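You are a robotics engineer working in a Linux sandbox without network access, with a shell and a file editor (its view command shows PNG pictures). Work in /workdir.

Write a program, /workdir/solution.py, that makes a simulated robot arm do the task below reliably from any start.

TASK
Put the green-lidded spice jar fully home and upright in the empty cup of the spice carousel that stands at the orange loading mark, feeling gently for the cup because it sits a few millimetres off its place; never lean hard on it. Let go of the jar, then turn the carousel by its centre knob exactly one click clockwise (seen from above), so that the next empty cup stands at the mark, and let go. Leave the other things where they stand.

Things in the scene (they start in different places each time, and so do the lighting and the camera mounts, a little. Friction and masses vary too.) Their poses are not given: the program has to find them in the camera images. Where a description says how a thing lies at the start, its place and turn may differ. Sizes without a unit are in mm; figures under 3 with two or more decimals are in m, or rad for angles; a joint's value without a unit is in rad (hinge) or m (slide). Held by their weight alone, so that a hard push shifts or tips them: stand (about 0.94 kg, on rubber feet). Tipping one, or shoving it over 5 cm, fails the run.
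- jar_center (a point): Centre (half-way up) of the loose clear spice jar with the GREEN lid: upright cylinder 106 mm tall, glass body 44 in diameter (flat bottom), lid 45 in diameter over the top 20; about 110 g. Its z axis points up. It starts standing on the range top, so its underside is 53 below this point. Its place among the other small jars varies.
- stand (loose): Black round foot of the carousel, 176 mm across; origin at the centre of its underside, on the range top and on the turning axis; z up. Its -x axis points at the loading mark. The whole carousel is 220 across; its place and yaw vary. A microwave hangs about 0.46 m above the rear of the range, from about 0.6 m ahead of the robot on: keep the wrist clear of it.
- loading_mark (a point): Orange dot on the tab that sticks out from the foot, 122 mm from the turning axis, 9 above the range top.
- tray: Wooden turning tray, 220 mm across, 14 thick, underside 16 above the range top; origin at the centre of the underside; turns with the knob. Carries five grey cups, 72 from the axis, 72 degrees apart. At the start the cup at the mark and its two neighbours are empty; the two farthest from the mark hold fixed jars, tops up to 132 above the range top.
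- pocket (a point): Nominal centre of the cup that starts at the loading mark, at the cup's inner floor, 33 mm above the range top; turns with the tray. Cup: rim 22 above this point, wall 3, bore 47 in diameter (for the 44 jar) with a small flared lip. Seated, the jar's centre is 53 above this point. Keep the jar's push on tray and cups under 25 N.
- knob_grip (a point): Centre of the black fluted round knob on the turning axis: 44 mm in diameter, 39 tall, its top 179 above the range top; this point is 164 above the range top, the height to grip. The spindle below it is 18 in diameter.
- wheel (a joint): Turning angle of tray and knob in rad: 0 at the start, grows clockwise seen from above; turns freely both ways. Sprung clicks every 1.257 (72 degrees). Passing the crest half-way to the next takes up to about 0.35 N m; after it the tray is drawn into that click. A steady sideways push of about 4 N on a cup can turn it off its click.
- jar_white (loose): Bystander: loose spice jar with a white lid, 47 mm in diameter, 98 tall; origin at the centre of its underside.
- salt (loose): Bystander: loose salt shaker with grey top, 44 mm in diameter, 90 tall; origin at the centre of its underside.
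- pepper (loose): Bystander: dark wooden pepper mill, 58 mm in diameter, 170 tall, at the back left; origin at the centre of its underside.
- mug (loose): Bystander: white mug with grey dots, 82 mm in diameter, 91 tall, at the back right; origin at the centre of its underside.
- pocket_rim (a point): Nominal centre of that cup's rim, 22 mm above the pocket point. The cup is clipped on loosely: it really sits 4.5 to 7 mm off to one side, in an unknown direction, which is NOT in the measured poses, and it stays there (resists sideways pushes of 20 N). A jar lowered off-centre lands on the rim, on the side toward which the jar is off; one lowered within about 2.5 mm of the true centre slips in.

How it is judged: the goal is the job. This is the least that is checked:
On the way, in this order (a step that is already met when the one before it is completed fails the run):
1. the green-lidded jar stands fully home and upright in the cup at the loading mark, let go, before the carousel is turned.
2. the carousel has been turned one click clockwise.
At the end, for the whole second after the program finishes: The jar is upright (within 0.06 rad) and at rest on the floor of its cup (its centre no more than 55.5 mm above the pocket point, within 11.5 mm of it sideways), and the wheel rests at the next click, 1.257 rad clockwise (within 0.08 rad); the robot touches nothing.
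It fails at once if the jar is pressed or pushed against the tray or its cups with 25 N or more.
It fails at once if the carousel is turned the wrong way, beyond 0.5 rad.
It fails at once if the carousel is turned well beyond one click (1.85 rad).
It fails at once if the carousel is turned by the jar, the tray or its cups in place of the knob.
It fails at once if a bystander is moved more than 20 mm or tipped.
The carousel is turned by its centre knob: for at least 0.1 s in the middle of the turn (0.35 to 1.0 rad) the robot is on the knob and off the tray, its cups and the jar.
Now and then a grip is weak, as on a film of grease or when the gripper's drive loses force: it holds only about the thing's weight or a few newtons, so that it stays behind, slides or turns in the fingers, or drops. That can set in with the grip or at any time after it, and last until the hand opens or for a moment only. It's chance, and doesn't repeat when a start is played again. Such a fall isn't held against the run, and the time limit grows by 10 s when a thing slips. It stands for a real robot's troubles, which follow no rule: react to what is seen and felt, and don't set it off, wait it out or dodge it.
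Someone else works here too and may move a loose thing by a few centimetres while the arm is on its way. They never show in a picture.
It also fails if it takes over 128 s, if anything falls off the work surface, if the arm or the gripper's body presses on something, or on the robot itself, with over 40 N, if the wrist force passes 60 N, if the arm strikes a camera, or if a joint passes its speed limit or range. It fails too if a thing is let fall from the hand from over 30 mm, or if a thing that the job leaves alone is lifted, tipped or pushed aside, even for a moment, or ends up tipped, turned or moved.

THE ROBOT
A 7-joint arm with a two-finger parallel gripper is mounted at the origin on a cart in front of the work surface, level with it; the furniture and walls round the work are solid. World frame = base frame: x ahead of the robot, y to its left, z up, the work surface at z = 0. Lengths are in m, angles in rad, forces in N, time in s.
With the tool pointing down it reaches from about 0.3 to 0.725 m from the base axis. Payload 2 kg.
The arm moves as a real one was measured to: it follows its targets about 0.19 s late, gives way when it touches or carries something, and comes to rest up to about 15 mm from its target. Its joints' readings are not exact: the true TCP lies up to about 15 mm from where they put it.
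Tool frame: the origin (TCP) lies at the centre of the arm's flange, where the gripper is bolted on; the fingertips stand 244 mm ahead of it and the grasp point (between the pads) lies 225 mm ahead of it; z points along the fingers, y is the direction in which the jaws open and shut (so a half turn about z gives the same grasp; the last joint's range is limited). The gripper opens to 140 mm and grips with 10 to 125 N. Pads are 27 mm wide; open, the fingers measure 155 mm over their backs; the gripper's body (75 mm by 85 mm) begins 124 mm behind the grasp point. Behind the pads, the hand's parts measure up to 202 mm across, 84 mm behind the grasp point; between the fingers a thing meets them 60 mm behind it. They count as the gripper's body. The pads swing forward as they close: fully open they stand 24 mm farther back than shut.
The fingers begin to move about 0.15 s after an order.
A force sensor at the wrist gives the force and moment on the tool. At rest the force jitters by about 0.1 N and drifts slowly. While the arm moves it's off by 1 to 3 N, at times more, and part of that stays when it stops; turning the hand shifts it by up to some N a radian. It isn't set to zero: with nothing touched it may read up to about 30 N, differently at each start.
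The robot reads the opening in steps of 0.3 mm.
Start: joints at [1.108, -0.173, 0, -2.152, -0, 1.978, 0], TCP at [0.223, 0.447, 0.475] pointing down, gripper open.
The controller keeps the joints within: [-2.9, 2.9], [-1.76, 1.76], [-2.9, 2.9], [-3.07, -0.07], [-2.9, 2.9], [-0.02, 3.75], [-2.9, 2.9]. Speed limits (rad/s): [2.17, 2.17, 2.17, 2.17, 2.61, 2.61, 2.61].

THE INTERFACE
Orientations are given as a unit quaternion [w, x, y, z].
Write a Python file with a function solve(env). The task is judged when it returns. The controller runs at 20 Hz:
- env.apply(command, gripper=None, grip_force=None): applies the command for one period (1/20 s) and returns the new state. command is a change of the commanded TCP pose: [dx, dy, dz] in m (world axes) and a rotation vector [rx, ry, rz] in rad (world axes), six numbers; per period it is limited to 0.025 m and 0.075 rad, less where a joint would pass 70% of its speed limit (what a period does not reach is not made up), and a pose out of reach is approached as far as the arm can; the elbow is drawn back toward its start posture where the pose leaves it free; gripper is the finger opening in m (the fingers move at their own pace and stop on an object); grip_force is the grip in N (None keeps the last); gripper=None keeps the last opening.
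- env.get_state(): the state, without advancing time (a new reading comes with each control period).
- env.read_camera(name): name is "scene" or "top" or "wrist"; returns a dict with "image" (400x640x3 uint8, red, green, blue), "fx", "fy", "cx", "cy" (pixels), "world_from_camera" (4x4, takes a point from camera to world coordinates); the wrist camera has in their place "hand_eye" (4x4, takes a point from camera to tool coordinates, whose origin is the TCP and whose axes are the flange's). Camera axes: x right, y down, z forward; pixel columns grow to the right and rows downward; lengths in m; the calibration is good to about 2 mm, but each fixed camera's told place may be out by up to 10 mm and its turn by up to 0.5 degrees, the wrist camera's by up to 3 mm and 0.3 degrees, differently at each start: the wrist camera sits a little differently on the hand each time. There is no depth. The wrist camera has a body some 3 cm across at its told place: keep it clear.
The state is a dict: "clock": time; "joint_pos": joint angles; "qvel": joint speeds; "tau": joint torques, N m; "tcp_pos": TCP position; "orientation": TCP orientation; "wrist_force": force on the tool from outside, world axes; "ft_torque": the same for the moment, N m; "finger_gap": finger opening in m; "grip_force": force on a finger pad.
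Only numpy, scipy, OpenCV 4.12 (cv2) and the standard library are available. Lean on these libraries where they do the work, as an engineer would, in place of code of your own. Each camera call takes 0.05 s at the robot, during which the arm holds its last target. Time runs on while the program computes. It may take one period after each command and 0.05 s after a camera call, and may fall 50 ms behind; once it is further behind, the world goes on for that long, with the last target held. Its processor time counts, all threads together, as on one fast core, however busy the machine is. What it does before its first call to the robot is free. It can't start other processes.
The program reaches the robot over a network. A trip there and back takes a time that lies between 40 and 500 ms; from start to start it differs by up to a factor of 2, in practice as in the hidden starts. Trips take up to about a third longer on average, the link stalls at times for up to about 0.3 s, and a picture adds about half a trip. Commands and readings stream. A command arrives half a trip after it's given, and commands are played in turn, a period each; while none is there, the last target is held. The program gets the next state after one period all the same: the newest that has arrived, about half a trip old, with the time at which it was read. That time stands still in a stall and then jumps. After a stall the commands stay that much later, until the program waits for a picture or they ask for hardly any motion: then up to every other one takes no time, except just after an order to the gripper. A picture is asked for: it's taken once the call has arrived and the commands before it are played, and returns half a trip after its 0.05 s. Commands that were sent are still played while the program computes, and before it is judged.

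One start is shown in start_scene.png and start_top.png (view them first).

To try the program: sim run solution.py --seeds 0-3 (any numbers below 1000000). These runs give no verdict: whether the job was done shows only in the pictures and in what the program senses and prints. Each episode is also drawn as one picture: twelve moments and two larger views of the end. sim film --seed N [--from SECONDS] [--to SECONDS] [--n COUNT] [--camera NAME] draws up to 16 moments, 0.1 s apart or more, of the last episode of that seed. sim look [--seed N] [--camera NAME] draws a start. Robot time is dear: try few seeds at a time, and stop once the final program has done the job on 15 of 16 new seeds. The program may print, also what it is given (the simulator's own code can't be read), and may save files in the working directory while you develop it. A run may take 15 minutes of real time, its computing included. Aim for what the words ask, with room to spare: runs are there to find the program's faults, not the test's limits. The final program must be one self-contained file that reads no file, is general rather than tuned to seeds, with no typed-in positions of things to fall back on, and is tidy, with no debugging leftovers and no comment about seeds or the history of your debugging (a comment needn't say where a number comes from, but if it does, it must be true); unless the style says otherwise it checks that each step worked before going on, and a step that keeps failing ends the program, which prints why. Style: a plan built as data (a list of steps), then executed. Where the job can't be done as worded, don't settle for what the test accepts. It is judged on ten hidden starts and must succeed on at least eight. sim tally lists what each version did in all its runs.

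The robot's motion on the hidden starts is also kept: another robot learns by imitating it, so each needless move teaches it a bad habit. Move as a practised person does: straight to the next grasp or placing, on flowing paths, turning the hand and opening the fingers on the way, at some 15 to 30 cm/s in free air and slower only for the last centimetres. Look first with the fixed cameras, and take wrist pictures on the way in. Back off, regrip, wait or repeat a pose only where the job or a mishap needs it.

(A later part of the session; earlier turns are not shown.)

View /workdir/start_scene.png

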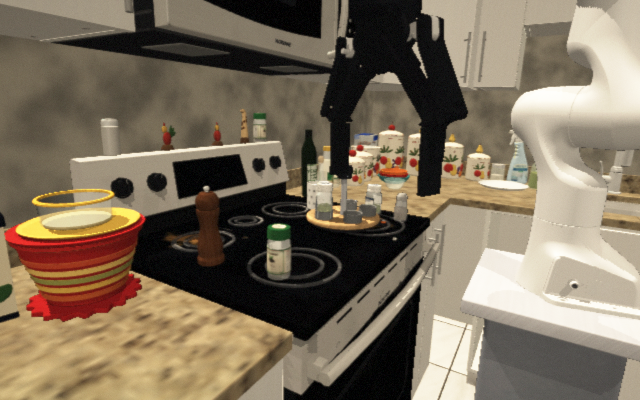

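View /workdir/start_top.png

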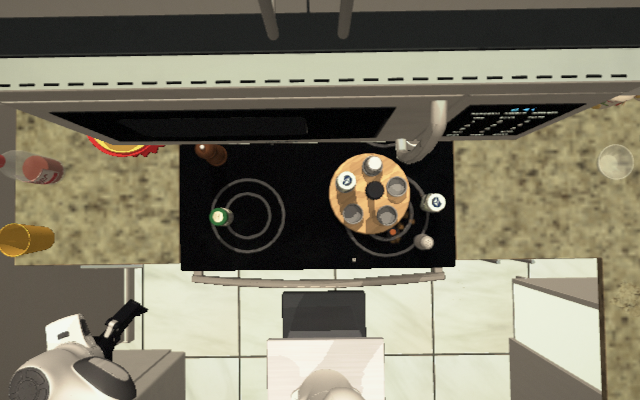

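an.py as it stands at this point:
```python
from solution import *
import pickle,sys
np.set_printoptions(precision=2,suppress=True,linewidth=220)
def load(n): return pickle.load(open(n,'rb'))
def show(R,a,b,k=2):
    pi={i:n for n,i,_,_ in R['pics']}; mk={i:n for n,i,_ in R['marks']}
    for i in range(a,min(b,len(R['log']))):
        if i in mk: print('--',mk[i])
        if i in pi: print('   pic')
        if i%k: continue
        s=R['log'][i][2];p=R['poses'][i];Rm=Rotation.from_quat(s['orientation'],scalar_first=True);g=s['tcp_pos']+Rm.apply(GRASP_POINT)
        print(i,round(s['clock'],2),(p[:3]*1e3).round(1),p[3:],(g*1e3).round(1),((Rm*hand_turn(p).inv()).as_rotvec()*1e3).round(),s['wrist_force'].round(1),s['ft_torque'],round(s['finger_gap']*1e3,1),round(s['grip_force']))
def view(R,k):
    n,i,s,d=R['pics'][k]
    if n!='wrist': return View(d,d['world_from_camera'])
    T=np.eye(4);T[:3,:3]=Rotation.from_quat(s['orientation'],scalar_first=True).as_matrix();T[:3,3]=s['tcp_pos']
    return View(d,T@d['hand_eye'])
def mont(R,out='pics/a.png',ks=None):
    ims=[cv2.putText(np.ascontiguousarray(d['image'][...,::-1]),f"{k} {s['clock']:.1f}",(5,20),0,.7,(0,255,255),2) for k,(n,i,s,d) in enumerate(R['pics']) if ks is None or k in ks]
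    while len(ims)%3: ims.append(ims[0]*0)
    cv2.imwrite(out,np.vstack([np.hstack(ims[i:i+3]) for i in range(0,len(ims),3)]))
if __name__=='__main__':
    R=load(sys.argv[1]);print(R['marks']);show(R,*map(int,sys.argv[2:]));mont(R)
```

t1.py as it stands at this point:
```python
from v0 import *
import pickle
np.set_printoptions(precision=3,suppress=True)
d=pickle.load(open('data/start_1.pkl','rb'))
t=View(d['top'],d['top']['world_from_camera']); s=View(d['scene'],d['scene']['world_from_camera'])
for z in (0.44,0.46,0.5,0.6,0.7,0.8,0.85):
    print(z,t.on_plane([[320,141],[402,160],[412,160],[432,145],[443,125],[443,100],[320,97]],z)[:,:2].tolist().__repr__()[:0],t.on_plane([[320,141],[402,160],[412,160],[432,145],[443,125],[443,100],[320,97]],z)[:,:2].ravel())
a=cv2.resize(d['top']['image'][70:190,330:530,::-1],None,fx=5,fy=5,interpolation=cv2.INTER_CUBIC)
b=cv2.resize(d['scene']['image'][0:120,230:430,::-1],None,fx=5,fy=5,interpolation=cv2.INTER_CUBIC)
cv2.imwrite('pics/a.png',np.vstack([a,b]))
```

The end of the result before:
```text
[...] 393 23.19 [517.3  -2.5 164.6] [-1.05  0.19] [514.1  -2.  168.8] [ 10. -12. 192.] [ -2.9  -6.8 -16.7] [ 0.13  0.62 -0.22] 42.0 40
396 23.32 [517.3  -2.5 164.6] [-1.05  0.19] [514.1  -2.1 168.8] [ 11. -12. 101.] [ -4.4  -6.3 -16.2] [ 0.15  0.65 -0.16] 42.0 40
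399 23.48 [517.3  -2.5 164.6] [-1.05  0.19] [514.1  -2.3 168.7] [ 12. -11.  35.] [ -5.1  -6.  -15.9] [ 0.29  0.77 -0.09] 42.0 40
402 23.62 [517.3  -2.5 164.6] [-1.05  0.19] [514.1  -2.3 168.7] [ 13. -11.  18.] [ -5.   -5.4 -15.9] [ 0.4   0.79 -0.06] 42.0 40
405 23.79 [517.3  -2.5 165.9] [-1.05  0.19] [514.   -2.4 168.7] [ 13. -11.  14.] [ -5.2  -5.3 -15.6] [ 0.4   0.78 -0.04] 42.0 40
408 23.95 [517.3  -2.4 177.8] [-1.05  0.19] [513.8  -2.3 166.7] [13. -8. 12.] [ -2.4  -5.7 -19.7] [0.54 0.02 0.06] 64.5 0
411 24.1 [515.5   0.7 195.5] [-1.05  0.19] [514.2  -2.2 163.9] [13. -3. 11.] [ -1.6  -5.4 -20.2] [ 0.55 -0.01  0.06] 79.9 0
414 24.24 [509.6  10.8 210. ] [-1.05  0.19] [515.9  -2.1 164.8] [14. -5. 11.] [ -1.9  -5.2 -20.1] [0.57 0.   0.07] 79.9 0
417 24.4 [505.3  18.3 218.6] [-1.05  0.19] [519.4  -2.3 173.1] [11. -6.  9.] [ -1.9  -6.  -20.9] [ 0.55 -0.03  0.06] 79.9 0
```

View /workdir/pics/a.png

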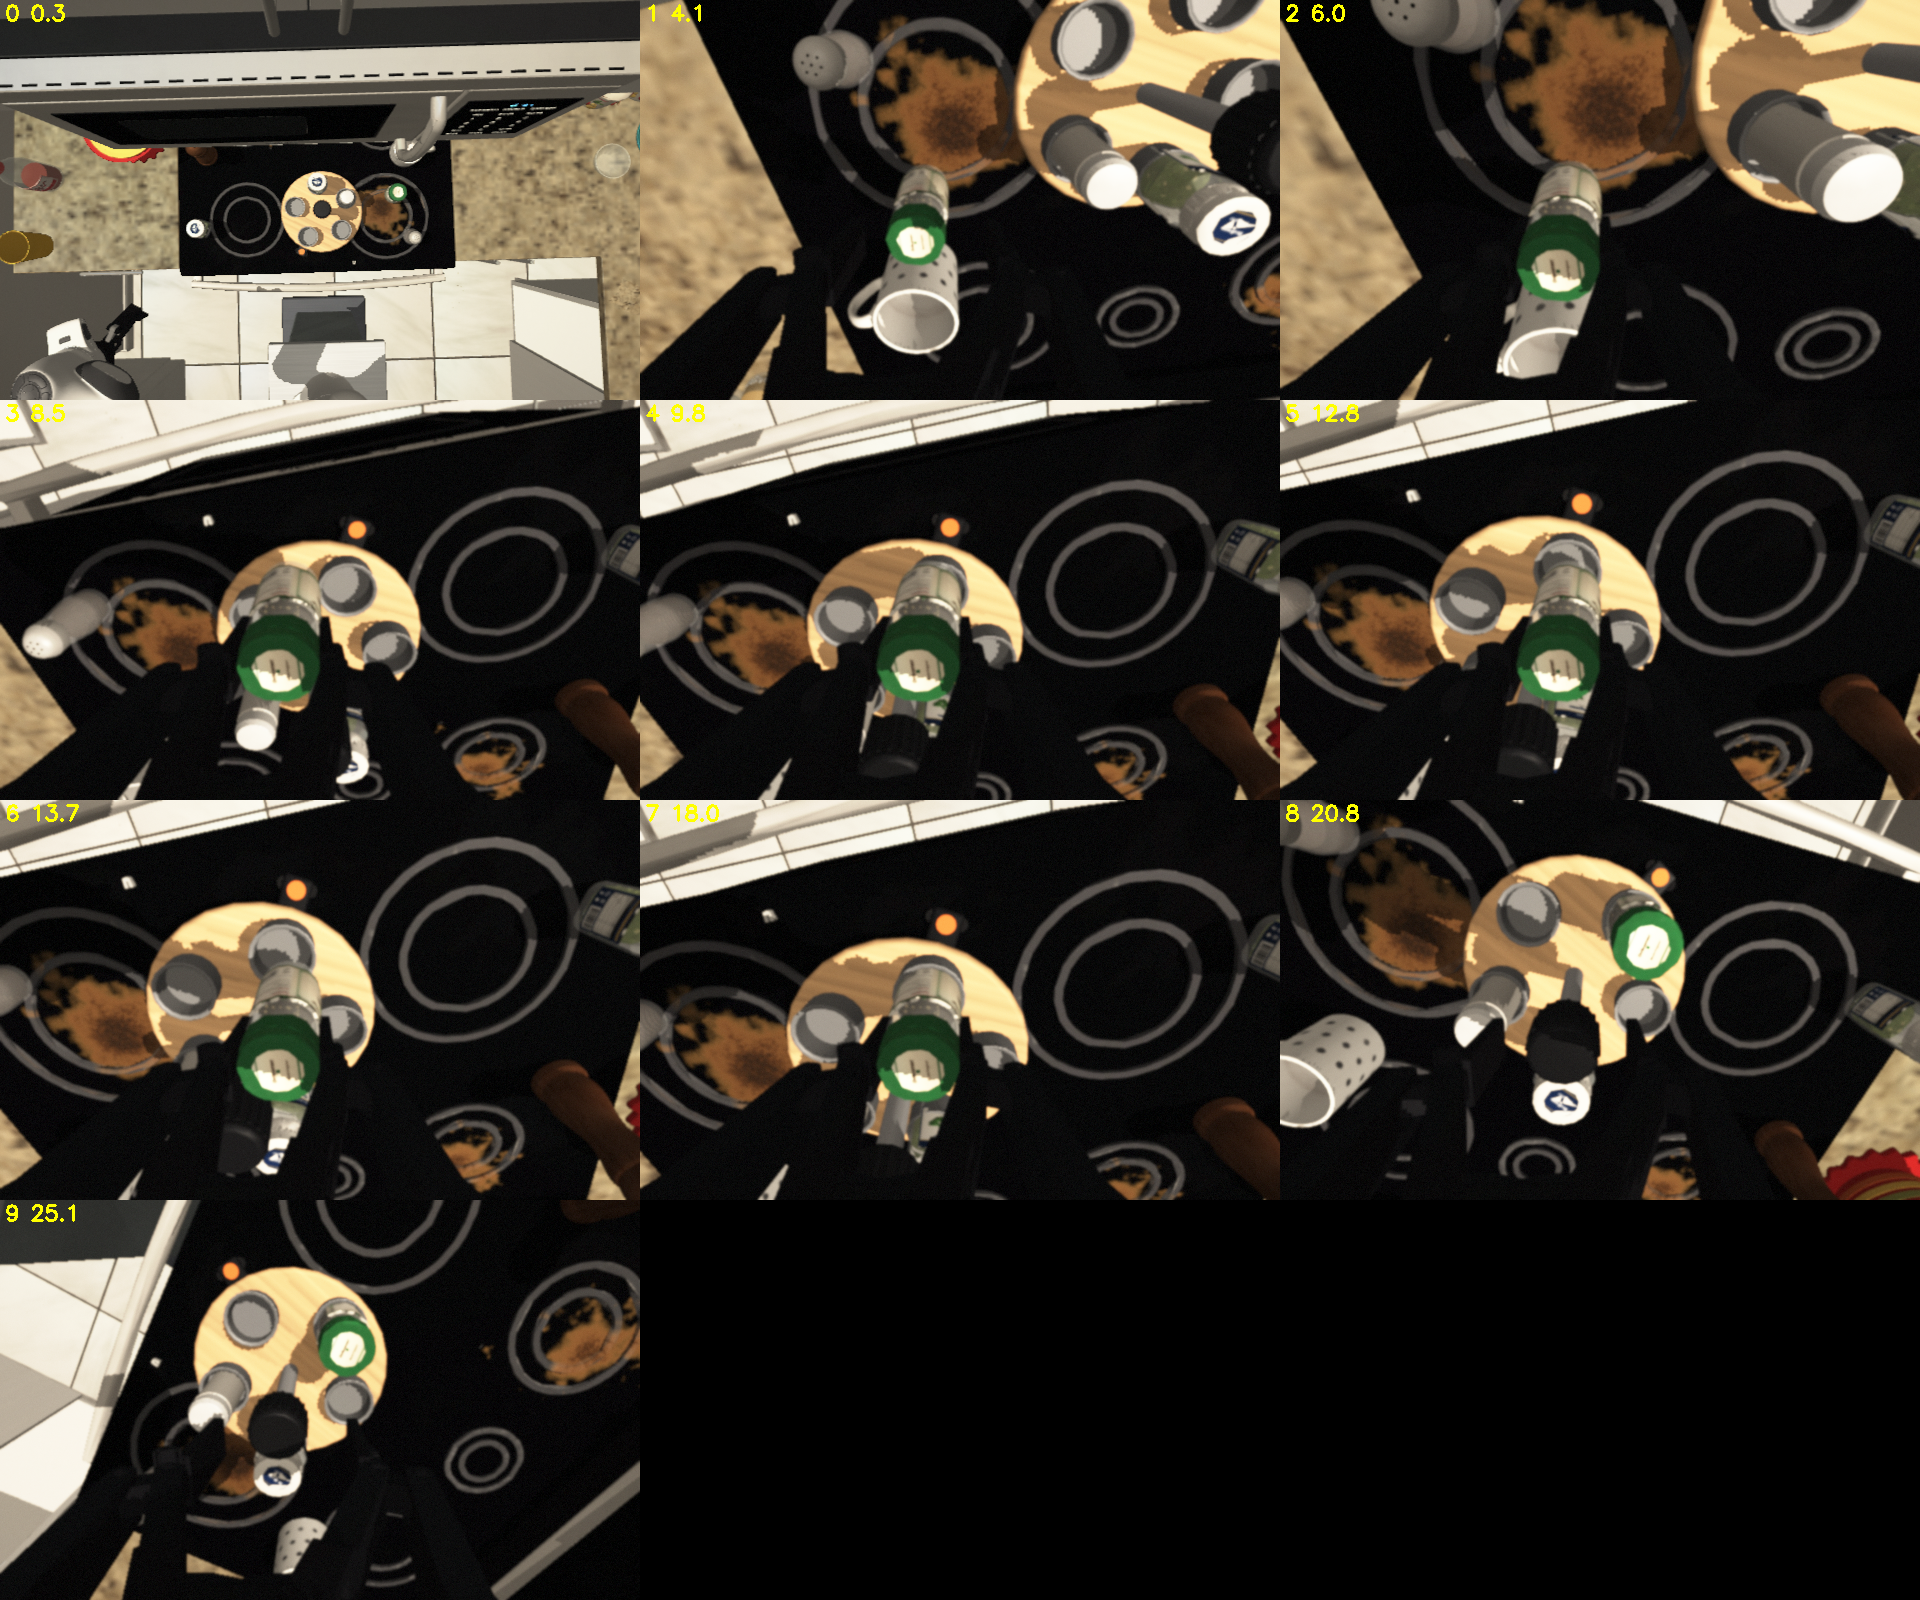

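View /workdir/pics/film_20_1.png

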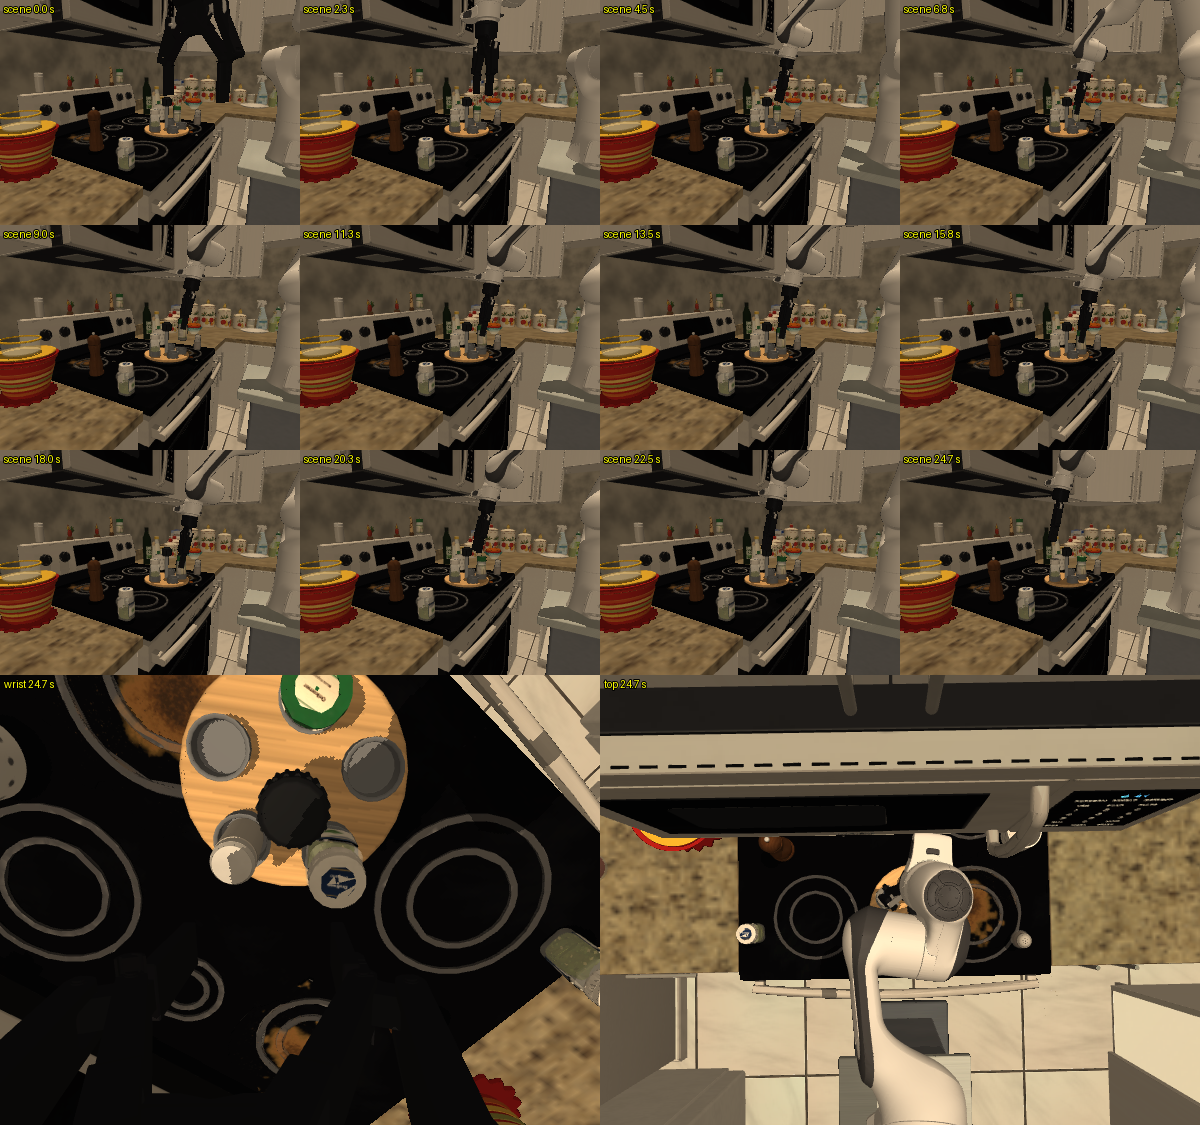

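```bash
cd /workdir; cat > idn.py <<'E'
from an import *
import glob
DH=[(0,.333,0),(0,0,-1),(0,.316,1),(.0825,0,1),(-.0825,.384,-1),(0,0,1),(.088,0,1)]
def fkj(q):
    T=np.eye(4);Z=[];O=[]
    for (a,d,al),th in zip(DH,q):
        ca,sa=np.cos(al*np.pi/2),np.sin(al*np.pi/2);c,s=np.cos(th),np.sin(th)
        T=T@np.array([[c,-s,0,a],[s*ca,c*ca,-sa,-d*sa],[s*sa,c*sa,ca,d*ca],[0,0,0,1]]);Z.append(T[:3,2]);O.append(T[:3,3])
    g=T[:3,3]+T[:3,2]*(.107+.225);Z=np.array(Z);O=np.array(O)
    return g,T[:3,:3],np.vstack([np.cross(Z,g-O).T,Z.T])
def err(p,s):
    g,R,J=fkj(s['joint_pos']);e=np.r_[p[:3]-g,(hand_turn(p)*Rotation.from_matrix(R).inv()).as_rotvec()]
    N=np.linalg.svd(J)[2][-1]
    return np.linalg.pinv(J)@e,N*np.sign(N[0])
if __name__=='__main__':
  np.set_printoptions(precision=1,suppress=True,linewidth=220)
  for f in sorted(glob.glob('data/r_*')):
    R=load(f);print(f)
    Q=np.array([l[2]['joint_pos'] for l in R['log']])
    for n,i,s,d in R['pics'][1:]:
        dq,N=err(R['poses'][i-1],s)
        print(i,dq*1e3,' recent',(s['joint_pos']-Q[i-2])*1e3,'N',N*10,'qv',s['qvel']*1e3)
E
python3 idn.py
```

```text
data/r_2142586217005.pkl
45 [  3.7   7.    0.2   8.7 -17.9   8.1  27. ]  recent [-50.4 133.8  -6.7  28.7 -32.7  98.9 155.5] N [ 7.   0.1 -7.1 -0.   0.7  0.1 -0.5] qv [-3.  -1.8  5.9 16.8  0.8 -0.8  9.3]
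73 [  6.7  -3.4  -4.1  -8.3 -14.9  16.9  23.4]  recent [-14.4  11.1  14.2   0.4  -4.9  11.3   4.8] N [ 6.7  0.2 -6.8 -0.1  2.5  0.2 -1.7] qv [-8.5 -0.5  7.   2.1 -1.1  0.6  0.8]
104 [ -1.7 -23.8   0.7 -21.7 -14.   21.2  -3.7]  recent [ -47.1 -119.8   -5.2 -129.3   -8.3    5.5  -48.8] N [ 7.  -0.1 -6.9  0.1 -1.7 -0.2  1.2] qv [-14.6   0.7  19.5  -3.8  -1.6   5.1   0.2]
125 [ -2.4 -30.1   0.7 -24.  -12.8  19.   -4.7]  recent [-53.7 -28.8 -11.3 -61.   -1.6  40.4 -60.2] N [ 6.7 -0.2 -6.8  0.1 -2.4 -0.3  1.7] qv [-5.3  0.  12.3 -0.9  0.  -1.6  2.4]
200 [ -2.7  13.1  -7.8 -10.1   5.5  43.7  -9.6]  recent [-11.   -0.   11.8  -0.4   1.7   1.1   0. ] N [ 6.8 -0.  -6.9  0.1 -2.1 -0.2  1.5] qv [-3.3 -0.4  5.5  1.9  0.9  0.7 -1.2]
245 [  4.4   6.3  -4.8   5.9  18.8   9.9 -18.2]  recent [-8.  56.6 14.1 13.1 15.7 30.3 -9.5] N [ 6.9 -0.2 -6.8  0.  -1.9 -0.   1.4] qv [-16.5  -0.5  13.2   6.    5.4   0.5  -5.2]
326 [  2.4  -9.    3.    2.3  11.3 -25.9  14.6]  recent [ 33.4 -48.8  11.6  24.1   0.  -72.4  18.7] N [ 7.1  0.1 -6.9  0.  -1.1 -0.2  0.8] qv [-1.4 -1.5 -0.   1.5  1.9  0.3 -1.9]
data/r_2175585037164.pkl
68 [  0.2   5.3  -1.7   6.3  23.    8.  -21.1]  recent [-65.7  85.4  48.1  33.7  48.7  37.3 -23.1] N [ 7.1 -0.1 -7.1 -0.  -0.3  0.   0.2] qv [-75.5   1.1  79.8  15.2   7.5   2.3   0.7]
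99 [ -4.3  -1.1   4.   -1.3   9.5  11.3 -14.1]  recent [-39.4  -0.1  38.2   1.   -0.    4.1  -0.1] N [ 6.6  0.3 -6.5  0.1  3.  -0.3 -2.1] qv [-74.4  -0.2  69.4   5.7  -0.   -0.7   1.5]
141 [  3.2 -28.8   2.9  -8.3   8.9 -25.6  14.9]  recent [ 25.4 -32.   31.9 -20.8  -0.   -2.6  55.2] N [ 5.   0.3 -5.7 -0.  -5.3  0.   3.8] qv [ 1.1 -1.  -1.  -1.7  1.9 -1.1  4. ]
160 [-4.9  4.4 12.9  8.9 -6.8 11.4 21.4]  recent [12.5 90.5 25.9 40.6 -2.8 33.6 48. ] N [ 5.5  0.4 -6.1  0.  -4.7 -0.   3.3] qv [  1.2  31.2  -1.4  22.  -17.4   1.   17.6]
211 [ -4.   11.8   9.3 -14.3  -6.7  27.4  19.4]  recent [ 8.8  0.4 -9.6  0.  -6.2  0.   4.4] N [ 5.8  0.3 -6.4  0.1 -4.1 -0.2  2.9] qv [ 13.2   1.2 -15.   -0.7  -6.7  -1.7   4.1]
223 [ -0.6 -13.4   6.2   9.8  -1.8 -35.3  11.1]  recent [ 13.2   0.  -13.   25.1  -0.  -13.5   0. ] N [ 5.9  0.2 -6.4  0.1 -4.1 -0.2  2.9] qv [ 12.6   0.1 -13.7   0.3  -0.6  -2.7  -0.1]
301 [-10.5  12.5   6.7 -14.1 -14.5  39.2  17.2]  recent [ 0.7  0.  -0.  -0.7 -3.8  1.6  4.9] N [ 5.7  0.2 -6.4  0.1 -4.2 -0.2  3. ] qv [-0.8 -2.8 -0.4  0.9 -3.   0.5  7.1]
346 [  4.2   5.9  -5.2   5.6  17.9  10.3 -17.8]  recent [-7.  50.4 14.3 13.5 16.  16.1 -9.4] N [ 6.9 -0.2 -6.8 -0.  -2.   0.   1.5] qv [-24.6   0.7  23.7   3.4   7.9   1.5  -6.3]
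425 [  2.4 -11.5   2.8  -1.1  12.  -25.2  14.3]  recent [ 18.2 -31.4   5.3   2.1   0.  -30.   14. ] N [ 7.1  0.1 -6.8  0.1 -1.6 -0.2  1.2] qv [ 1.1 -0.2  0.9  0.6 -1.3 -6.1  0.3]
data/r_2215945668906.pkl
67 [  4.8   5.   -7.8   5.6  13.5   8.3 -15.2]  recent [-72.8 164.6  21.9  31.4 113.   95.5 -93.4] N [ 6.5 -1.1 -6.5  0.  -3.1 -0.1  2.2] qv [-71.7   0.9  78.4   7.7  31.6  -1.4 -17.5]
97 [  2.5  -0.2  -4.   -7.2  17.8  15.4 -19.1]  recent [-67.6   7.2  68.8   1.2  19.3   5.  -14.6] N [ 6.9 -0.3 -7.  -0.  -1.5  0.1  1.1] qv [-64.5   5.9  66.9   0.9   8.8  -1.   -9.9]
134 [  3.7 -30.4  -1.  -18.   14.3  -7.2  11.1]  recent [ 31.1 -14.9  35.7 -11.    0.   -0.   67.5] N [ 6.1  0.2 -6.3 -0.  -3.9  0.1  2.8] qv [-1.3 -0.1 -0.  -1.4  0.9  0.2  1. ]
155 [ 1.   6.6  6.   8.1  4.  10.7 17.3]  recent [30.2 56.5 24.5 14.2 -0.  37.7 58.2] N [ 6.3  0.3 -6.5 -0.  -3.5  0.1  2.5] qv [-0.9  1.   0.   7.3  0.1  0.8  4.1]
225 [ -3.8   9.    9.3 -20.5 -11.5  29.6  21.9]  recent [ 8.1 -0.  -8.4 -0.2 -3.8  0.3  2.8] N [ 6.4  0.1 -6.7 -0.  -3.1  0.   2.2] qv [ 7.7 -0.5 -8.6 -1.1 -0.9  1.2  1.9]
238 [ -4.8  -8.8   9.1  10.8 -13.7 -34.7  24.1]  recent [10.  -0.  -3.6 23.8 -2.1 -8.7  7.5] N [ 6.5  0.1 -6.7 -0.  -3.   0.   2.2] qv [ 0.1  0.9 -1.4 -1.  -2.2 -0.1 -0.5]
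398 [ -4.5   7.    8.9 -18.7 -12.5  27.7  22.2]  recent [ 0.4  0.  -0.4  0.  -0.2  0.   0.1] N [ 6.4  0.  -6.7 -0.  -3.1  0.   2.2] qv [ 0.2  0.  -0.7 -2.1  0.5 -1.2  1. ]
443 [  4.1   6.6  -3.5   6.   18.7  11.4 -17.3]  recent [ 0.3 53.4  8.4 15.  14.5 15.4 -7.2] N [ 6.9 -0.2 -6.9 -0.  -1.7  0.1  1.2] qv [-2.4 -0.  11.3  6.4  4.4  2.2  0.9]
524 [  3.  -14.6   3.   -7.4  12.4 -22.2  14.5]  recent [ 31.1 -59.4   0.4   4.1  -0.  -59.6  13.2] N [ 7.   0.2 -6.7  0.1 -1.8 -0.2  1.3] qv [ 1.7  0.2  0.9 -0.1  1.4 -1.3 -2.2]
```

```bash
cd /workdir; cat > idn2.py <<'E'
from idn import *
np.set_printoptions(precision=1,suppress=True,linewidth=220)
def plot(series,names,out,H=170,W=1800):
    im=np.full((H*len(series),W,3),255,np.uint8)
    for k,(ss,nm) in enumerate(zip(series,names)):
        y0=H*k+H//2
        for v in (-30,-20,-10,0,10,20,30): cv2.line(im,(0,int(y0-v*2.2)),(W,int(y0-v*2.2)),(200,200,200) if v else (90,90,90),1)
        for s,c in zip(ss,((255,0,0),(0,0,255),(0,150,0))):
            cv2.polylines(im,[np.c_[np.linspace(0,W,len(s)),y0-np.clip(s,-37,37)*2.2].astype(np.int32)],False,c,1)
        cv2.putText(im,nm,(5,H*k+15),0,.5,(0,0,0))
    cv2.imwrite(out,im)
if __name__=='__main__':
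  S=[];N=[]
  for f,trip in zip(sorted(glob.glob('data/r_*')),(.38,.22,.31)):
    R=load(f);d=round((trip+.19)/.05);pi=[i for _,i,_,_ in R['pics']]
    E=[];V=[]
    for i,(c,k,s) in enumerate(R['log']):
        last=max(p for p in pi if p<=i); j=max(i-d,last-1,0)
        E.append(err(R['poses'][j],s)[0]*1e3);V.append(s['qvel']*100)
    E=np.array(E);V=np.array(V)
    for j in (1,3,5): S.append([E[:,j],V[:,j]]);N.append(f'q{j+1} err mrad blue, vel crad/s red')
  plot(S,N,'pics/a.png')
E
python3 idn2.py
```

View /workdir/pics/a.png

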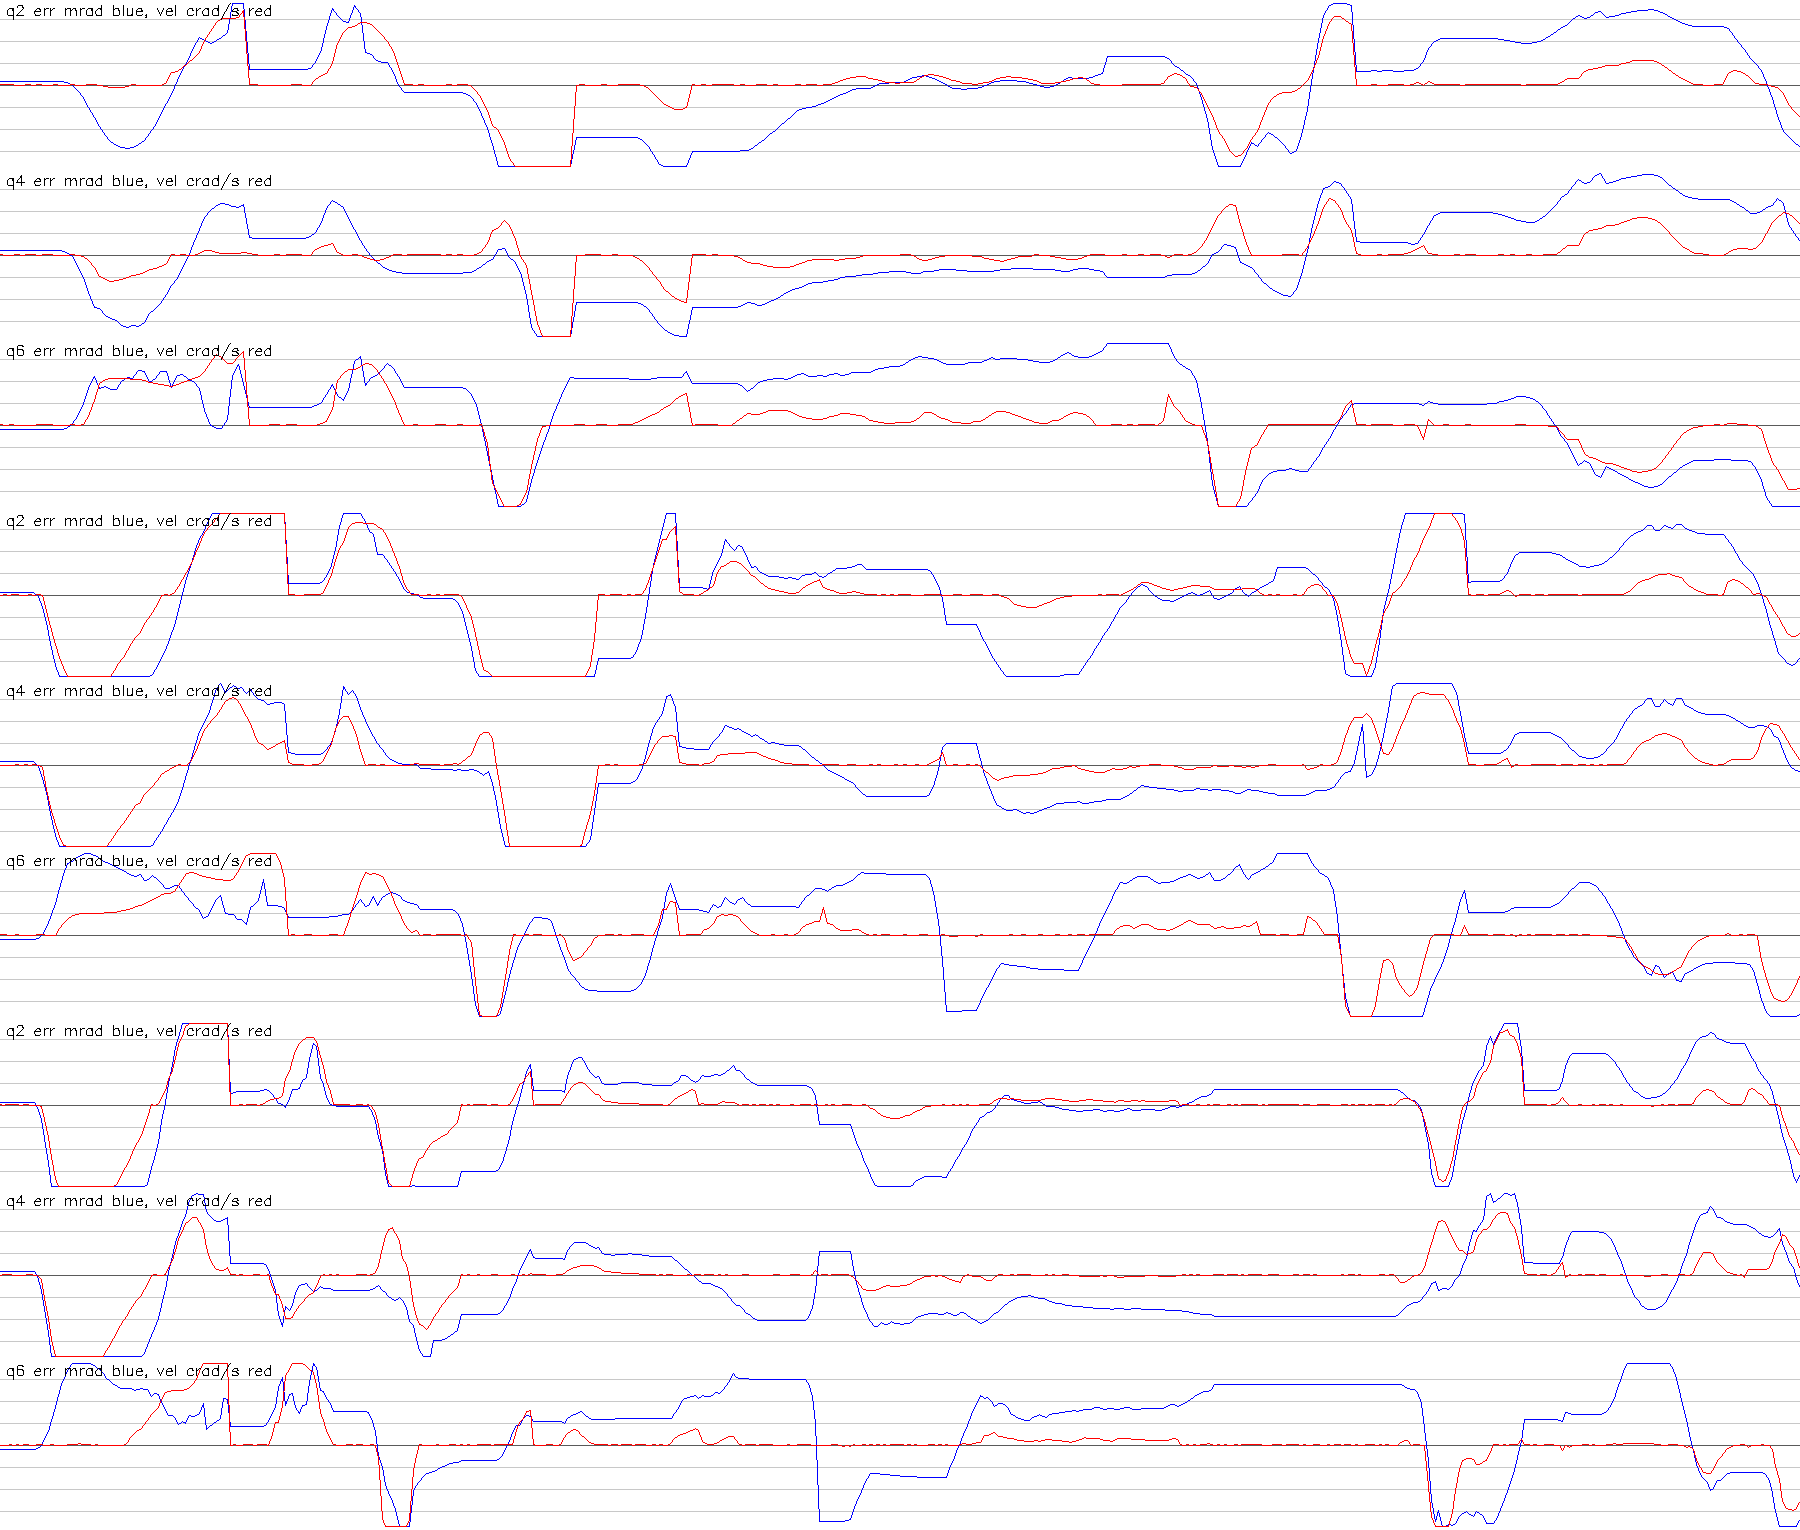

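```bash
cd /workdir; cat > idn3.py <<'E'
from idn import *
np.set_printoptions(precision=2,suppress=True,linewidth=220)
def Jf(q):
    g,R,J=fkj(q); r=-R[:,2]*.225; J=J.copy(); J[:3]+=np.cross(J[3:].T,r).T; return J
rows=[]
def collect(poses,log,pics,trip,hold):
    # samples in slow, steady, contact-free motion or at rest after a move
    d=round((trip+.19)/.05)
    for k,(n,i,s) in enumerate(pics):
        if i<5: continue
        Q=np.array([l['joint_pos'] for l in log[:i]]+[s['joint_pos']])
        sg=np.zeros(7)
        for j in range(7):
            dq=Q[-1,j]-Q[-2,j]
            sg[j]=np.sign(dq) if abs(dq)>0.003 else 0
        rows.append((poses[i-1],s,sg,hold(k,s)))
for f in sorted(glob.glob('data/r_*')):
    R=load(f); pics=[(n,i,s) for n,i,s,_ in R['pics']]
    use=[p for k,p in enumerate(pics) if k in (1,3,4) or k>=len(pics)-2]
    collect(R['poses'],[l[2] for l in R['log']],use,.3,lambda k,s: s['finger_gap']<.05)
for Kx in (400,750):
  print(Kx)
  for p,s,sg,h in rows:
    dq,N=err(p,s);J=Jf(s['joint_pos']);K=np.diag([40,30,50,25,35,25,10])+J.T@np.diag([Kx]*3+[15]*3)@J
    Jg=fkj(s['joint_pos'])[2]
    print(sg.astype(int),K@dq+(Jg[:3].T@[0,0,-1.08])*h,h)
def res(x):
    out=[]
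    for p,s,sg,h in rows:
        dq,N=err(p,s);J=Jf(s['joint_pos']);K=np.diag([40,30,50,25,35,25,10])*x[0]+J.T@np.diag([x[1]]*3+[x[2]]*3)@J
        Jg=fkj(s['joint_pos'])[2];t=K@dq+(Jg[:3].T@[0,0,-1.08])*h
        for a,j in enumerate((1,3,5)):
            if sg[j]: out.append(t[j]-sg[j]*x[3+a]-x[6+a])
    return np.r_[out,(x[0]-1)*100]
r=least_squares(res,[1,500,15,.5,.5,.5,0,0,0]);print(r.x,np.std(r.fun),r.fun)
E
python3 idn3.py
```

```text
400
[-1  1 -1  1 -1  1  1] [ 0.48 -0.11  0.33  0.96 -0.65  0.55  0.43] False
[-1 -1  0 -1 -1  1 -1] [ 0.12 -1.3   0.25 -0.63 -0.68  0.7  -0.23] True
[-1 -1 -1 -1  0  1 -1] [ 0.09 -1.7   0.25 -0.63 -0.62  0.67 -0.24] True
[-1  1  1  1  1  1 -1] [ 0.21 -0.04 -0.22  0.72  0.73  0.52 -0.23] False
[ 1 -1  1  1  0 -1  1] [ 0.3  -0.89  0.35  0.23  0.67 -0.83  0.41] False
[-1  1  1  1  1  1 -1] [-0.21 -0.24 -0.3   0.82  0.88  0.49 -0.22] False
[ 1 -1  1 -1  0  0  1] [ 0.13 -0.97  0.1  -0.75  0.54 -0.91  0.41] True
[1 1 1 1 0 1 1] [ 0.21 -0.1   1.03  0.96 -0.21  0.62  0.33] True
[-1  1  1  1  1  1 -1] [ 0.15 -0.09 -0.31  0.74  0.71  0.54 -0.23] False
[ 1 -1  1  0  0 -1  1] [ 0.27 -0.85  0.31 -0.06  0.7  -0.88  0.41] False
[-1  1  1  1  1  1 -1] [-0.06 -0.13 -0.63  0.75  0.52  0.47 -0.18] False
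[ 1 -1  1 -1  0  0  1] [ 0.06 -1.19 -0.2  -1.06  0.8  -0.37  0.4 ] True
[1 1 1 1 0 1 1] [0.33 0.24 0.57 0.63 0.32 0.5  0.37] True
[ 0  1  1  1  1  1 -1] [ 0.28 -0.08 -0.08  0.79  0.73  0.59 -0.23] False
[ 1 -1  0  0  0 -1  1] [ 0.39 -0.74  0.41 -0.57  0.72 -0.89  0.41] False
750
[-1  1 -1  1 -1  1  1] [ 0.91 -0.25  0.75  1.45 -0.64  0.71  0.43] False
[-1 -1  0 -1 -1  1 -1] [ 0.1  -2.01  0.24 -0.54 -0.68  0.65 -0.23] True
[-1 -1 -1 -1  0  1 -1] [ 0.07 -2.53  0.25 -0.52 -0.62  0.64 -0.24] True
[-1  1  1  1  1  1 -1] [ 0.18 -0.1  -0.26  1.09  0.73  0.63 -0.23] False
[ 1 -1  1  1  0 -1  1] [ 0.74 -1.58  0.79  0.53  0.7  -0.81  0.41] False
[-1  1  1  1  1  1 -1] [-0.43 -0.41 -0.52  1.26  0.89  0.61 -0.22] False
[ 1 -1  1 -1  0  0  1] [ 0.35 -1.52  0.27 -0.67  0.54 -0.92  0.41] True
[1 1 1 1 0 1 1] [ 0.66 -0.49  1.43  1.87 -0.23  0.86  0.33] True
[-1  1  1  1  1  1 -1] [ 0.07 -0.17 -0.38  1.13  0.7   0.66 -0.23] False
[ 1 -1  1  0  0 -1  1] [ 0.69 -1.45  0.72  0.08  0.73 -0.9   0.41] False
[-1  1  1  1  1  1 -1] [-0.3  -0.23 -0.85  1.18  0.52  0.59 -0.18] False
[ 1 -1  1 -1  0  0  1] [ 0.21 -1.8  -0.07 -1.2   0.8  -0.47  0.4 ] True
[1 1 1 1 0 1 1] [0.75 0.01 0.97 1.31 0.31 0.67 0.37] True
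[ 0  1  1  1  1  1 -1] [ 0.32 -0.14 -0.04  1.2   0.73  0.71 -0.23] False
[ 1 -1  0  0  0 -1  1] [ 0.87 -1.18  0.89 -0.75  0.76 -0.99  0.41] False
[  1.   315.8   -1.22   0.55   0.72   0.47  -0.37  -0.24  -0.15] 0.10072330118119413 [-0.07  0.16  0.02  0.14 -0.05  0.01 -0.19 -0.08 -0.04 -0.02  0.    0.02  0.01 -0.14  0.01 -0.16  0.07 -0.02  0.01  0.27  0.1   0.02 -0.01 -0.05  0.01  0.03  0.02 -0.01 -0.1   0.04 -0.02 -0.05 -0.15  0.32 -0.19 -0.06
 -0.02  0.03  0.07  0.07 -0.   -0.  ]
```

```bash
cd /workdir; cat > model.py <<'E'
from idn import *
import glob
Q0=np.array([1.108,-0.173,0,-2.152,0,1.978,0])
KQ=np.diag([40,30,50,25,35,25,10.]);KX=np.diag([400]*3+[15.]*3);DQ=np.diag([4,6,5,5,3,2,1.]);DX=np.diag([37]*3+[2.]*3)
FP=np.array([.35,-.1,.4,.8,.72,.55,.41]);FN=np.array([-.15,-1.1,-.3,-.7,-.65,-.87,-.23])
def flange(q):
    g,R,J=fkj(q); r=-R[:,2]*.225; Jf=J.copy(); Jf[:3]+=np.cross(J[3:].T,r).T; return g+r,R,Jf,J
class Sim:
    def __init__(s,k=.05,fp=FP,fn=FN):
        s.q=Q0.copy();s.qc=Q0.copy();p,R,_,_=flange(Q0);s.p=p;s.R=Rotation.from_matrix(R);s.k=k;s.v=np.zeros(7);s.fp=fp;s.fn=fn;s.load=np.zeros(3);s.old=Q0.copy()
    def step(s,c):
        s.p=s.p+c[:3];s.R=Rotation.from_rotvec(c[3:])*s.R
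        for it in range(2):
            p,R,J,_=flange(s.qc);Ji=np.linalg.pinv(J)
            s.qc=s.qc+Ji@np.r_[s.p-p,(s.R*Rotation.from_matrix(R).inv()).as_rotvec()]+(it==0)*s.k*(np.eye(7)-Ji@J)@(Q0-s.qc)
        _,_,J,Jg=flange(s.q);K=KQ+J.T@KX@J;D=DQ+J.T@DX@J;h=.025
        for sub in range(2):
            t=K@(s.old-s.q)+Jg[:3].T@s.load;A=D+h*K*.5
            for it in range(12):
                for j in range(7):
                    r=t[j]-A[j]@s.v+A[j,j]*s.v[j]
                    s.v[j]=(r-np.clip(r,s.fn[j],s.fp[j]))/A[j,j]
            s.q=s.q+h*s.v
        s.old=s.qc.copy()
def replay(R,trip,**kw):
    s=Sim(**kw);pi={i:st for _,i,st,_ in R['pics'][1:]};out=[];hold=False
    for i,(c,k,st) in enumerate(R['log']):
        if i in pi:
            for _ in range(round((trip+.05)/.05)): s.step(np.zeros(6))
            out.append((i,s.q.copy(),pi[i]['joint_pos']))
            for _ in range(round((trip*.5+.1)/.05)): s.step(np.zeros(6))
        if 'gripper' in k: s.load=np.array([0,0,-1.08])*(k['gripper']<.05 and i<150)
        s.step(c)
    return out
if __name__=='__main__':
  np.set_printoptions(precision=1,suppress=True,linewidth=220)
  Rs=[(load(f),t) for f,t in zip(sorted(glob.glob('data/r_*')),(.38,.22,.31))]
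  for k in (0.02,.04,.06,.1):
    e=np.array([a-b for R,t in Rs for i,a,b in replay(R,t,k=k)]);print(k,e.std(0)*1e3)
  for R,t in Rs:
    for i,a,b in replay(R,t,k=.05): print(i,(a-b)*1e3,(fkj(a)[0]-fkj(b)[0])*1e3)
E
time python3 model.py
```

```text
0.02 [111.4  31.4 116.6   4.4 137.6  12.8  98.2]
0.04 [104.3  27.2 109.5   4.4 134.   12.   95.6]
0.06 [103.9  25.5 109.3   4.4 134.3  11.9  96. ]
0.1 [104.8  24.  110.6   4.4 135.1  11.9  96.6]
45 [ 121.3    3.4 -120.5   -0.6   10.9    2.    -7. ] [-0.5  0.7 -1. ]
73 [ 248.    18.6 -246.8   -0.4   65.4    6.7  -26.5] [ 1.1 -1.7 -1.6]
104 [ 197.6   -8.8 -196.    -4.5  -70.6    7.    46.9] [ 2.8 -1.9 -0.4]
125 [ 172.5  -15.9 -173.8   -3.9  -74.4   -5.6   51.6] [-0.5 -1.7  0.7]
200 [ 276.2   15.7 -293.1    3.1  -77.5   16.9   51.9] [ 3.6 -2.4 -7.5]
245 [ 348.8  -21.1 -347.6   -1.4 -101.8   -1.5   72.4] [-0.7  0.3 -1.6]
68 [ 336.4   -6.9 -339.4   -2.   -10.1   -0.1    4.8] [-1.1 -0.2 -0.9]
99 [ 360.2   37.1 -354.5    3.1  188.4  -23.4 -136.6] [-3.6  0.3 -3.2]
141 [ 341.7   -9.  -384.8    9.1 -344.6  -30.5  245.7] [-0.7 -0.6 -1.7]
160 [ 376.9    1.3 -410.6    7.2 -328.2  -22.2  229.8] [ 0.5 -1.5 -0.6]
211 [ 374.4   16.5 -404.7    5.4 -249.7  -16.4  179.1] [ -4.1  -0.  -10.6]
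223 [ 369.8   -1.8 -393.     8.2 -249.3  -24.2  178.9] [-1.2  0.2 -2.9]
301 [ 324.    16.9 -365.5    6.1 -231.8   -3.1  158.4] [-0.9 -2.1 -8.6]
346 [ 417.8  -33.8 -416.5   -2.  -139.8   -1.4   99.9] [-0.6 -0.5 -1.3]
67 [ 331.9  -88.9 -337.5    4.2 -199.9  -18.   142.5] [-1.2 -1.3 -1.6]
97 [ 531.3  -42.  -555.2   -0.9 -164.6    1.5  115.2] [-3.  -2.1 -2.9]
134 [ 483.3  -39.5 -500.6   -3.3 -315.   -11.1  236. ] [-1.3 -0.1 -1.4]
155 [ 503.3  -14.4 -521.7    1.6 -291.2   -8.4  208.4] [-0.4 -1.  -2.4]
225 [ 447.1    4.3 -462.6   -4.7 -246.6    2.2  185.2] [ -4.4  -4.3 -12.8]
238 [ 442.5  -12.4 -455.8    2.4 -241.    -8.8  176.9] [-0.7 -4.1 -3.9]
398 [ 397.8   -1.1 -421.3   -5.5 -226.3   -0.1  168.6] [ -4.9  -4.1 -10. ]
443 [ 466.7  -30.3 -462.9   -3.4 -125.1    7.3   89.3] [-0.1  0.5 -1.4]

real	0m38.123s
user	0m38.430s
sys	0m0.285s
```

```bash
cd /workdir; python3 - <<'E'
from an import *
import glob
np.set_printoptions(precision=3,suppress=True,linewidth=220)
for f in sorted(glob.glob('data/r_*'))[1:3]:
    R=load(f)
    for i in range(0,330,12): s=R['log'][i][2];print(i,s['clock'],s['joint_pos'],s['qvel'][[0,2,4]])
E
```

```text
0 0.325 [ 1.108 -0.174 -0.    -2.151 -0.     1.979 -0.   ] [0.001 0.    0.   ]
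12 0.9333 [ 1.097 -0.182 -0.014 -2.163  0.     1.979 -0.   ] [-0.131 -0.13   0.002]
24 1.5333 [ 0.918 -0.424 -0.14  -2.412 -0.053  2.024  0.001] [-0.394 -0.212 -0.156]
36 2.1083 [ 0.661 -0.573 -0.26  -2.554 -0.145  2.093 -0.   ] [-0.475 -0.206 -0.14 ]
48 2.7417 [ 0.38  -0.529 -0.388 -2.552 -0.184  2.237 -0.056] [-0.376 -0.185  0.   ]
60 3.325 [ 0.209 -0.28  -0.477 -2.408 -0.119  2.404 -0.102] [-0.21  -0.08   0.297]
72 4.3417 [ 0.08  -0.024 -0.431 -2.345  0.038  2.579 -0.178] [-0.004  0.003  0.001]
84 4.925 [ 0.011  0.049 -0.373 -2.286  0.115  2.59  -0.246] [-0.182  0.162  0.221]
96 5.5417 [-0.084  0.203 -0.269 -2.279  0.199  2.718 -0.311] [-0.116  0.113 -0.001]
108 6.4833 [-0.14   0.204 -0.214 -2.277  0.199  2.723 -0.311] [-0.043  0.047 -0.002]
120 7.1167 [-0.159  0.026 -0.184 -2.271  0.088  2.573 -0.22 ] [-0.001  0.156 -0.247]
132 7.7167 [-0.158 -0.339 -0.026 -2.659  0.     2.572  0.004] [0.032 0.311 0.001]
144 8.7083 [-0.087 -0.559  0.111 -2.832  0.     2.543  0.198] [-0.001 -0.001 -0.001]
156 9.3167 [-0.071 -0.531  0.152 -2.817  0.     2.548  0.259] [ 0.073  0.204 -0.002]
168 10.25 [-0.055 -0.423  0.188 -2.767 -0.007  2.59   0.325] [-0.001  0.003 -0.042]
180 10.8917 [-0.051 -0.354  0.18  -2.735 -0.039  2.625  0.351] [ 0.026 -0.03  -0.03 ]
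192 11.475 [-0.035 -0.34   0.162 -2.73  -0.057  2.633  0.364] [ 0.014 -0.02  -0.038]
204 12.0833 [-0.024 -0.326  0.148 -2.73  -0.077  2.658  0.379] [ 0.024 -0.025 -0.018]
216 13.075 [-0.008 -0.326  0.131 -2.73  -0.088  2.658  0.387] [ 0.001  0.001 -0.   ]
228 14.0583 [ 0.011 -0.326  0.112 -2.703 -0.088  2.643  0.387] [ 0.001 -0.    -0.001]
240 14.6583 [ 0.017 -0.331  0.1   -2.726 -0.088  2.643  0.387] [ 0.016 -0.019  0.   ]
252 15.2417 [ 0.024 -0.352  0.092 -2.743 -0.089  2.643  0.387] [ 0.007 -0.012 -0.002]
264 15.8333 [ 0.025 -0.353  0.089 -2.756 -0.097  2.644  0.387] [-0.001  0.001 -0.016]
276 16.45 [ 0.026 -0.331  0.089 -2.76  -0.105  2.667  0.394] [ 0.001  0.001 -0.011]
288 17.0583 [ 0.026 -0.311  0.089 -2.767 -0.115  2.693  0.404] [-0.     0.001 -0.013]
300 17.6667 [ 0.026 -0.3    0.089 -2.77  -0.123  2.71   0.413] [ 0.003 -0.001 -0.007]
312 18.6417 [ 0.027 -0.291  0.084 -2.774 -0.132  2.724  0.418] [ 0.001 -0.012 -0.001]
324 19.2417 [ 0.066 -0.417  0.031 -2.689 -0.119  2.53   0.338] [ 0.116 -0.297  0.104]
0 0.3833 [ 1.108 -0.174 -0.    -2.151 -0.     1.979 -0.   ] [-0.002 -0.    -0.001]
12 0.9667 [ 1.107 -0.174 -0.003 -2.151  0.     1.979  0.   ] [-0.022 -0.038  0.001]
24 1.5833 [ 0.974 -0.424 -0.109 -2.401 -0.041  1.979 -0.001] [-0.339 -0.209 -0.158]
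36 2.175 [ 0.713 -0.698 -0.243 -2.621 -0.152  1.98  -0.075] [-0.531 -0.248 -0.201]
48 2.7833 [ 0.387 -0.755 -0.402 -2.662 -0.245  2.046 -0.241] [-0.495 -0.269 -0.082]
60 3.3833 [ 0.17  -0.554 -0.556 -2.559 -0.241  2.219 -0.403] [-0.213 -0.221  0.166]
72 4.4833 [ 0.053 -0.258 -0.574 -2.515 -0.066  2.436 -0.565] [-0.004 -0.     0.002]
84 5.0833 [ 0.006 -0.24  -0.493 -2.551 -0.029  2.485 -0.567] [-0.065  0.147  0.163]
96 5.6917 [-0.039 -0.099 -0.436 -2.603  0.102  2.649 -0.662] [-0.121  0.132  0.063]
108 6.8167 [-0.121 -0.096 -0.352 -2.602  0.119  2.651 -0.675] [-0.119  0.123 -0.001]
120 7.4167 [-0.194 -0.282 -0.219 -2.552  0.063  2.442 -0.564] [-0.001  0.429 -0.018]
132 8.025 [-0.113 -0.39   0.037 -2.658  0.062  2.438 -0.242] [0.2   0.309 0.001]
144 9.1333 [-0.081 -0.405  0.073 -2.669  0.062  2.438 -0.173] [ 0.018  0.001 -0.001]
156 10.2583 [ 0.    -0.331  0.145 -2.654  0.062  2.494 -0.018] [0.001 0.    0.001]
168 10.8333 [ 0.004 -0.316  0.144 -2.648  0.062  2.506 -0.014] [ 0.03  -0.023  0.   ]
180 11.425 [ 0.024 -0.289  0.122 -2.631  0.059  2.513 -0.009] [ 0.028 -0.034 -0.013]
192 12.0333 [ 0.04  -0.286  0.099 -2.629  0.05   2.513 -0.008] [ 0.026 -0.031 -0.013]
204 12.6583 [ 0.055 -0.268  0.083 -2.629  0.041  2.537 -0.003] [ 0.023 -0.022 -0.013]
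216 13.2333 [ 0.066 -0.264  0.072 -2.629  0.035  2.545  0.002] [ 0.018 -0.02  -0.007]
228 14.3917 [ 0.081 -0.264  0.056 -2.629  0.029  2.545  0.006] [ 0.001  0.001 -0.   ]
240 15.6333 [ 0.092 -0.264  0.052 -2.605  0.026  2.536  0.015] [ 0.    -0.004 -0.   ]
252 16.225 [ 0.094 -0.264  0.046 -2.614  0.025  2.535  0.015] [ 0.008 -0.015 -0.004]
264 16.7917 [ 0.099 -0.29   0.04  -2.646  0.023  2.535  0.015] [ 0.008 -0.008 -0.002]
276 17.4333 [ 0.103 -0.298  0.036 -2.655  0.021  2.535  0.015] [ 0.004 -0.009 -0.003]
288 18.0083 [ 0.106 -0.298  0.033 -2.664  0.02   2.543  0.015] [ 0.003 -0.003 -0.005]
300 18.625 [ 0.109 -0.283  0.031 -2.665  0.017  2.561  0.017] [ 0.003  0.    -0.005]
312 19.2333 [ 0.111 -0.269  0.028 -2.665  0.016  2.573  0.018] [ 0.006 -0.003 -0.003]
324 19.825 [ 0.113 -0.258  0.027 -2.669  0.015  2.588  0.019] [ 0.002 -0.002 -0.003]
```

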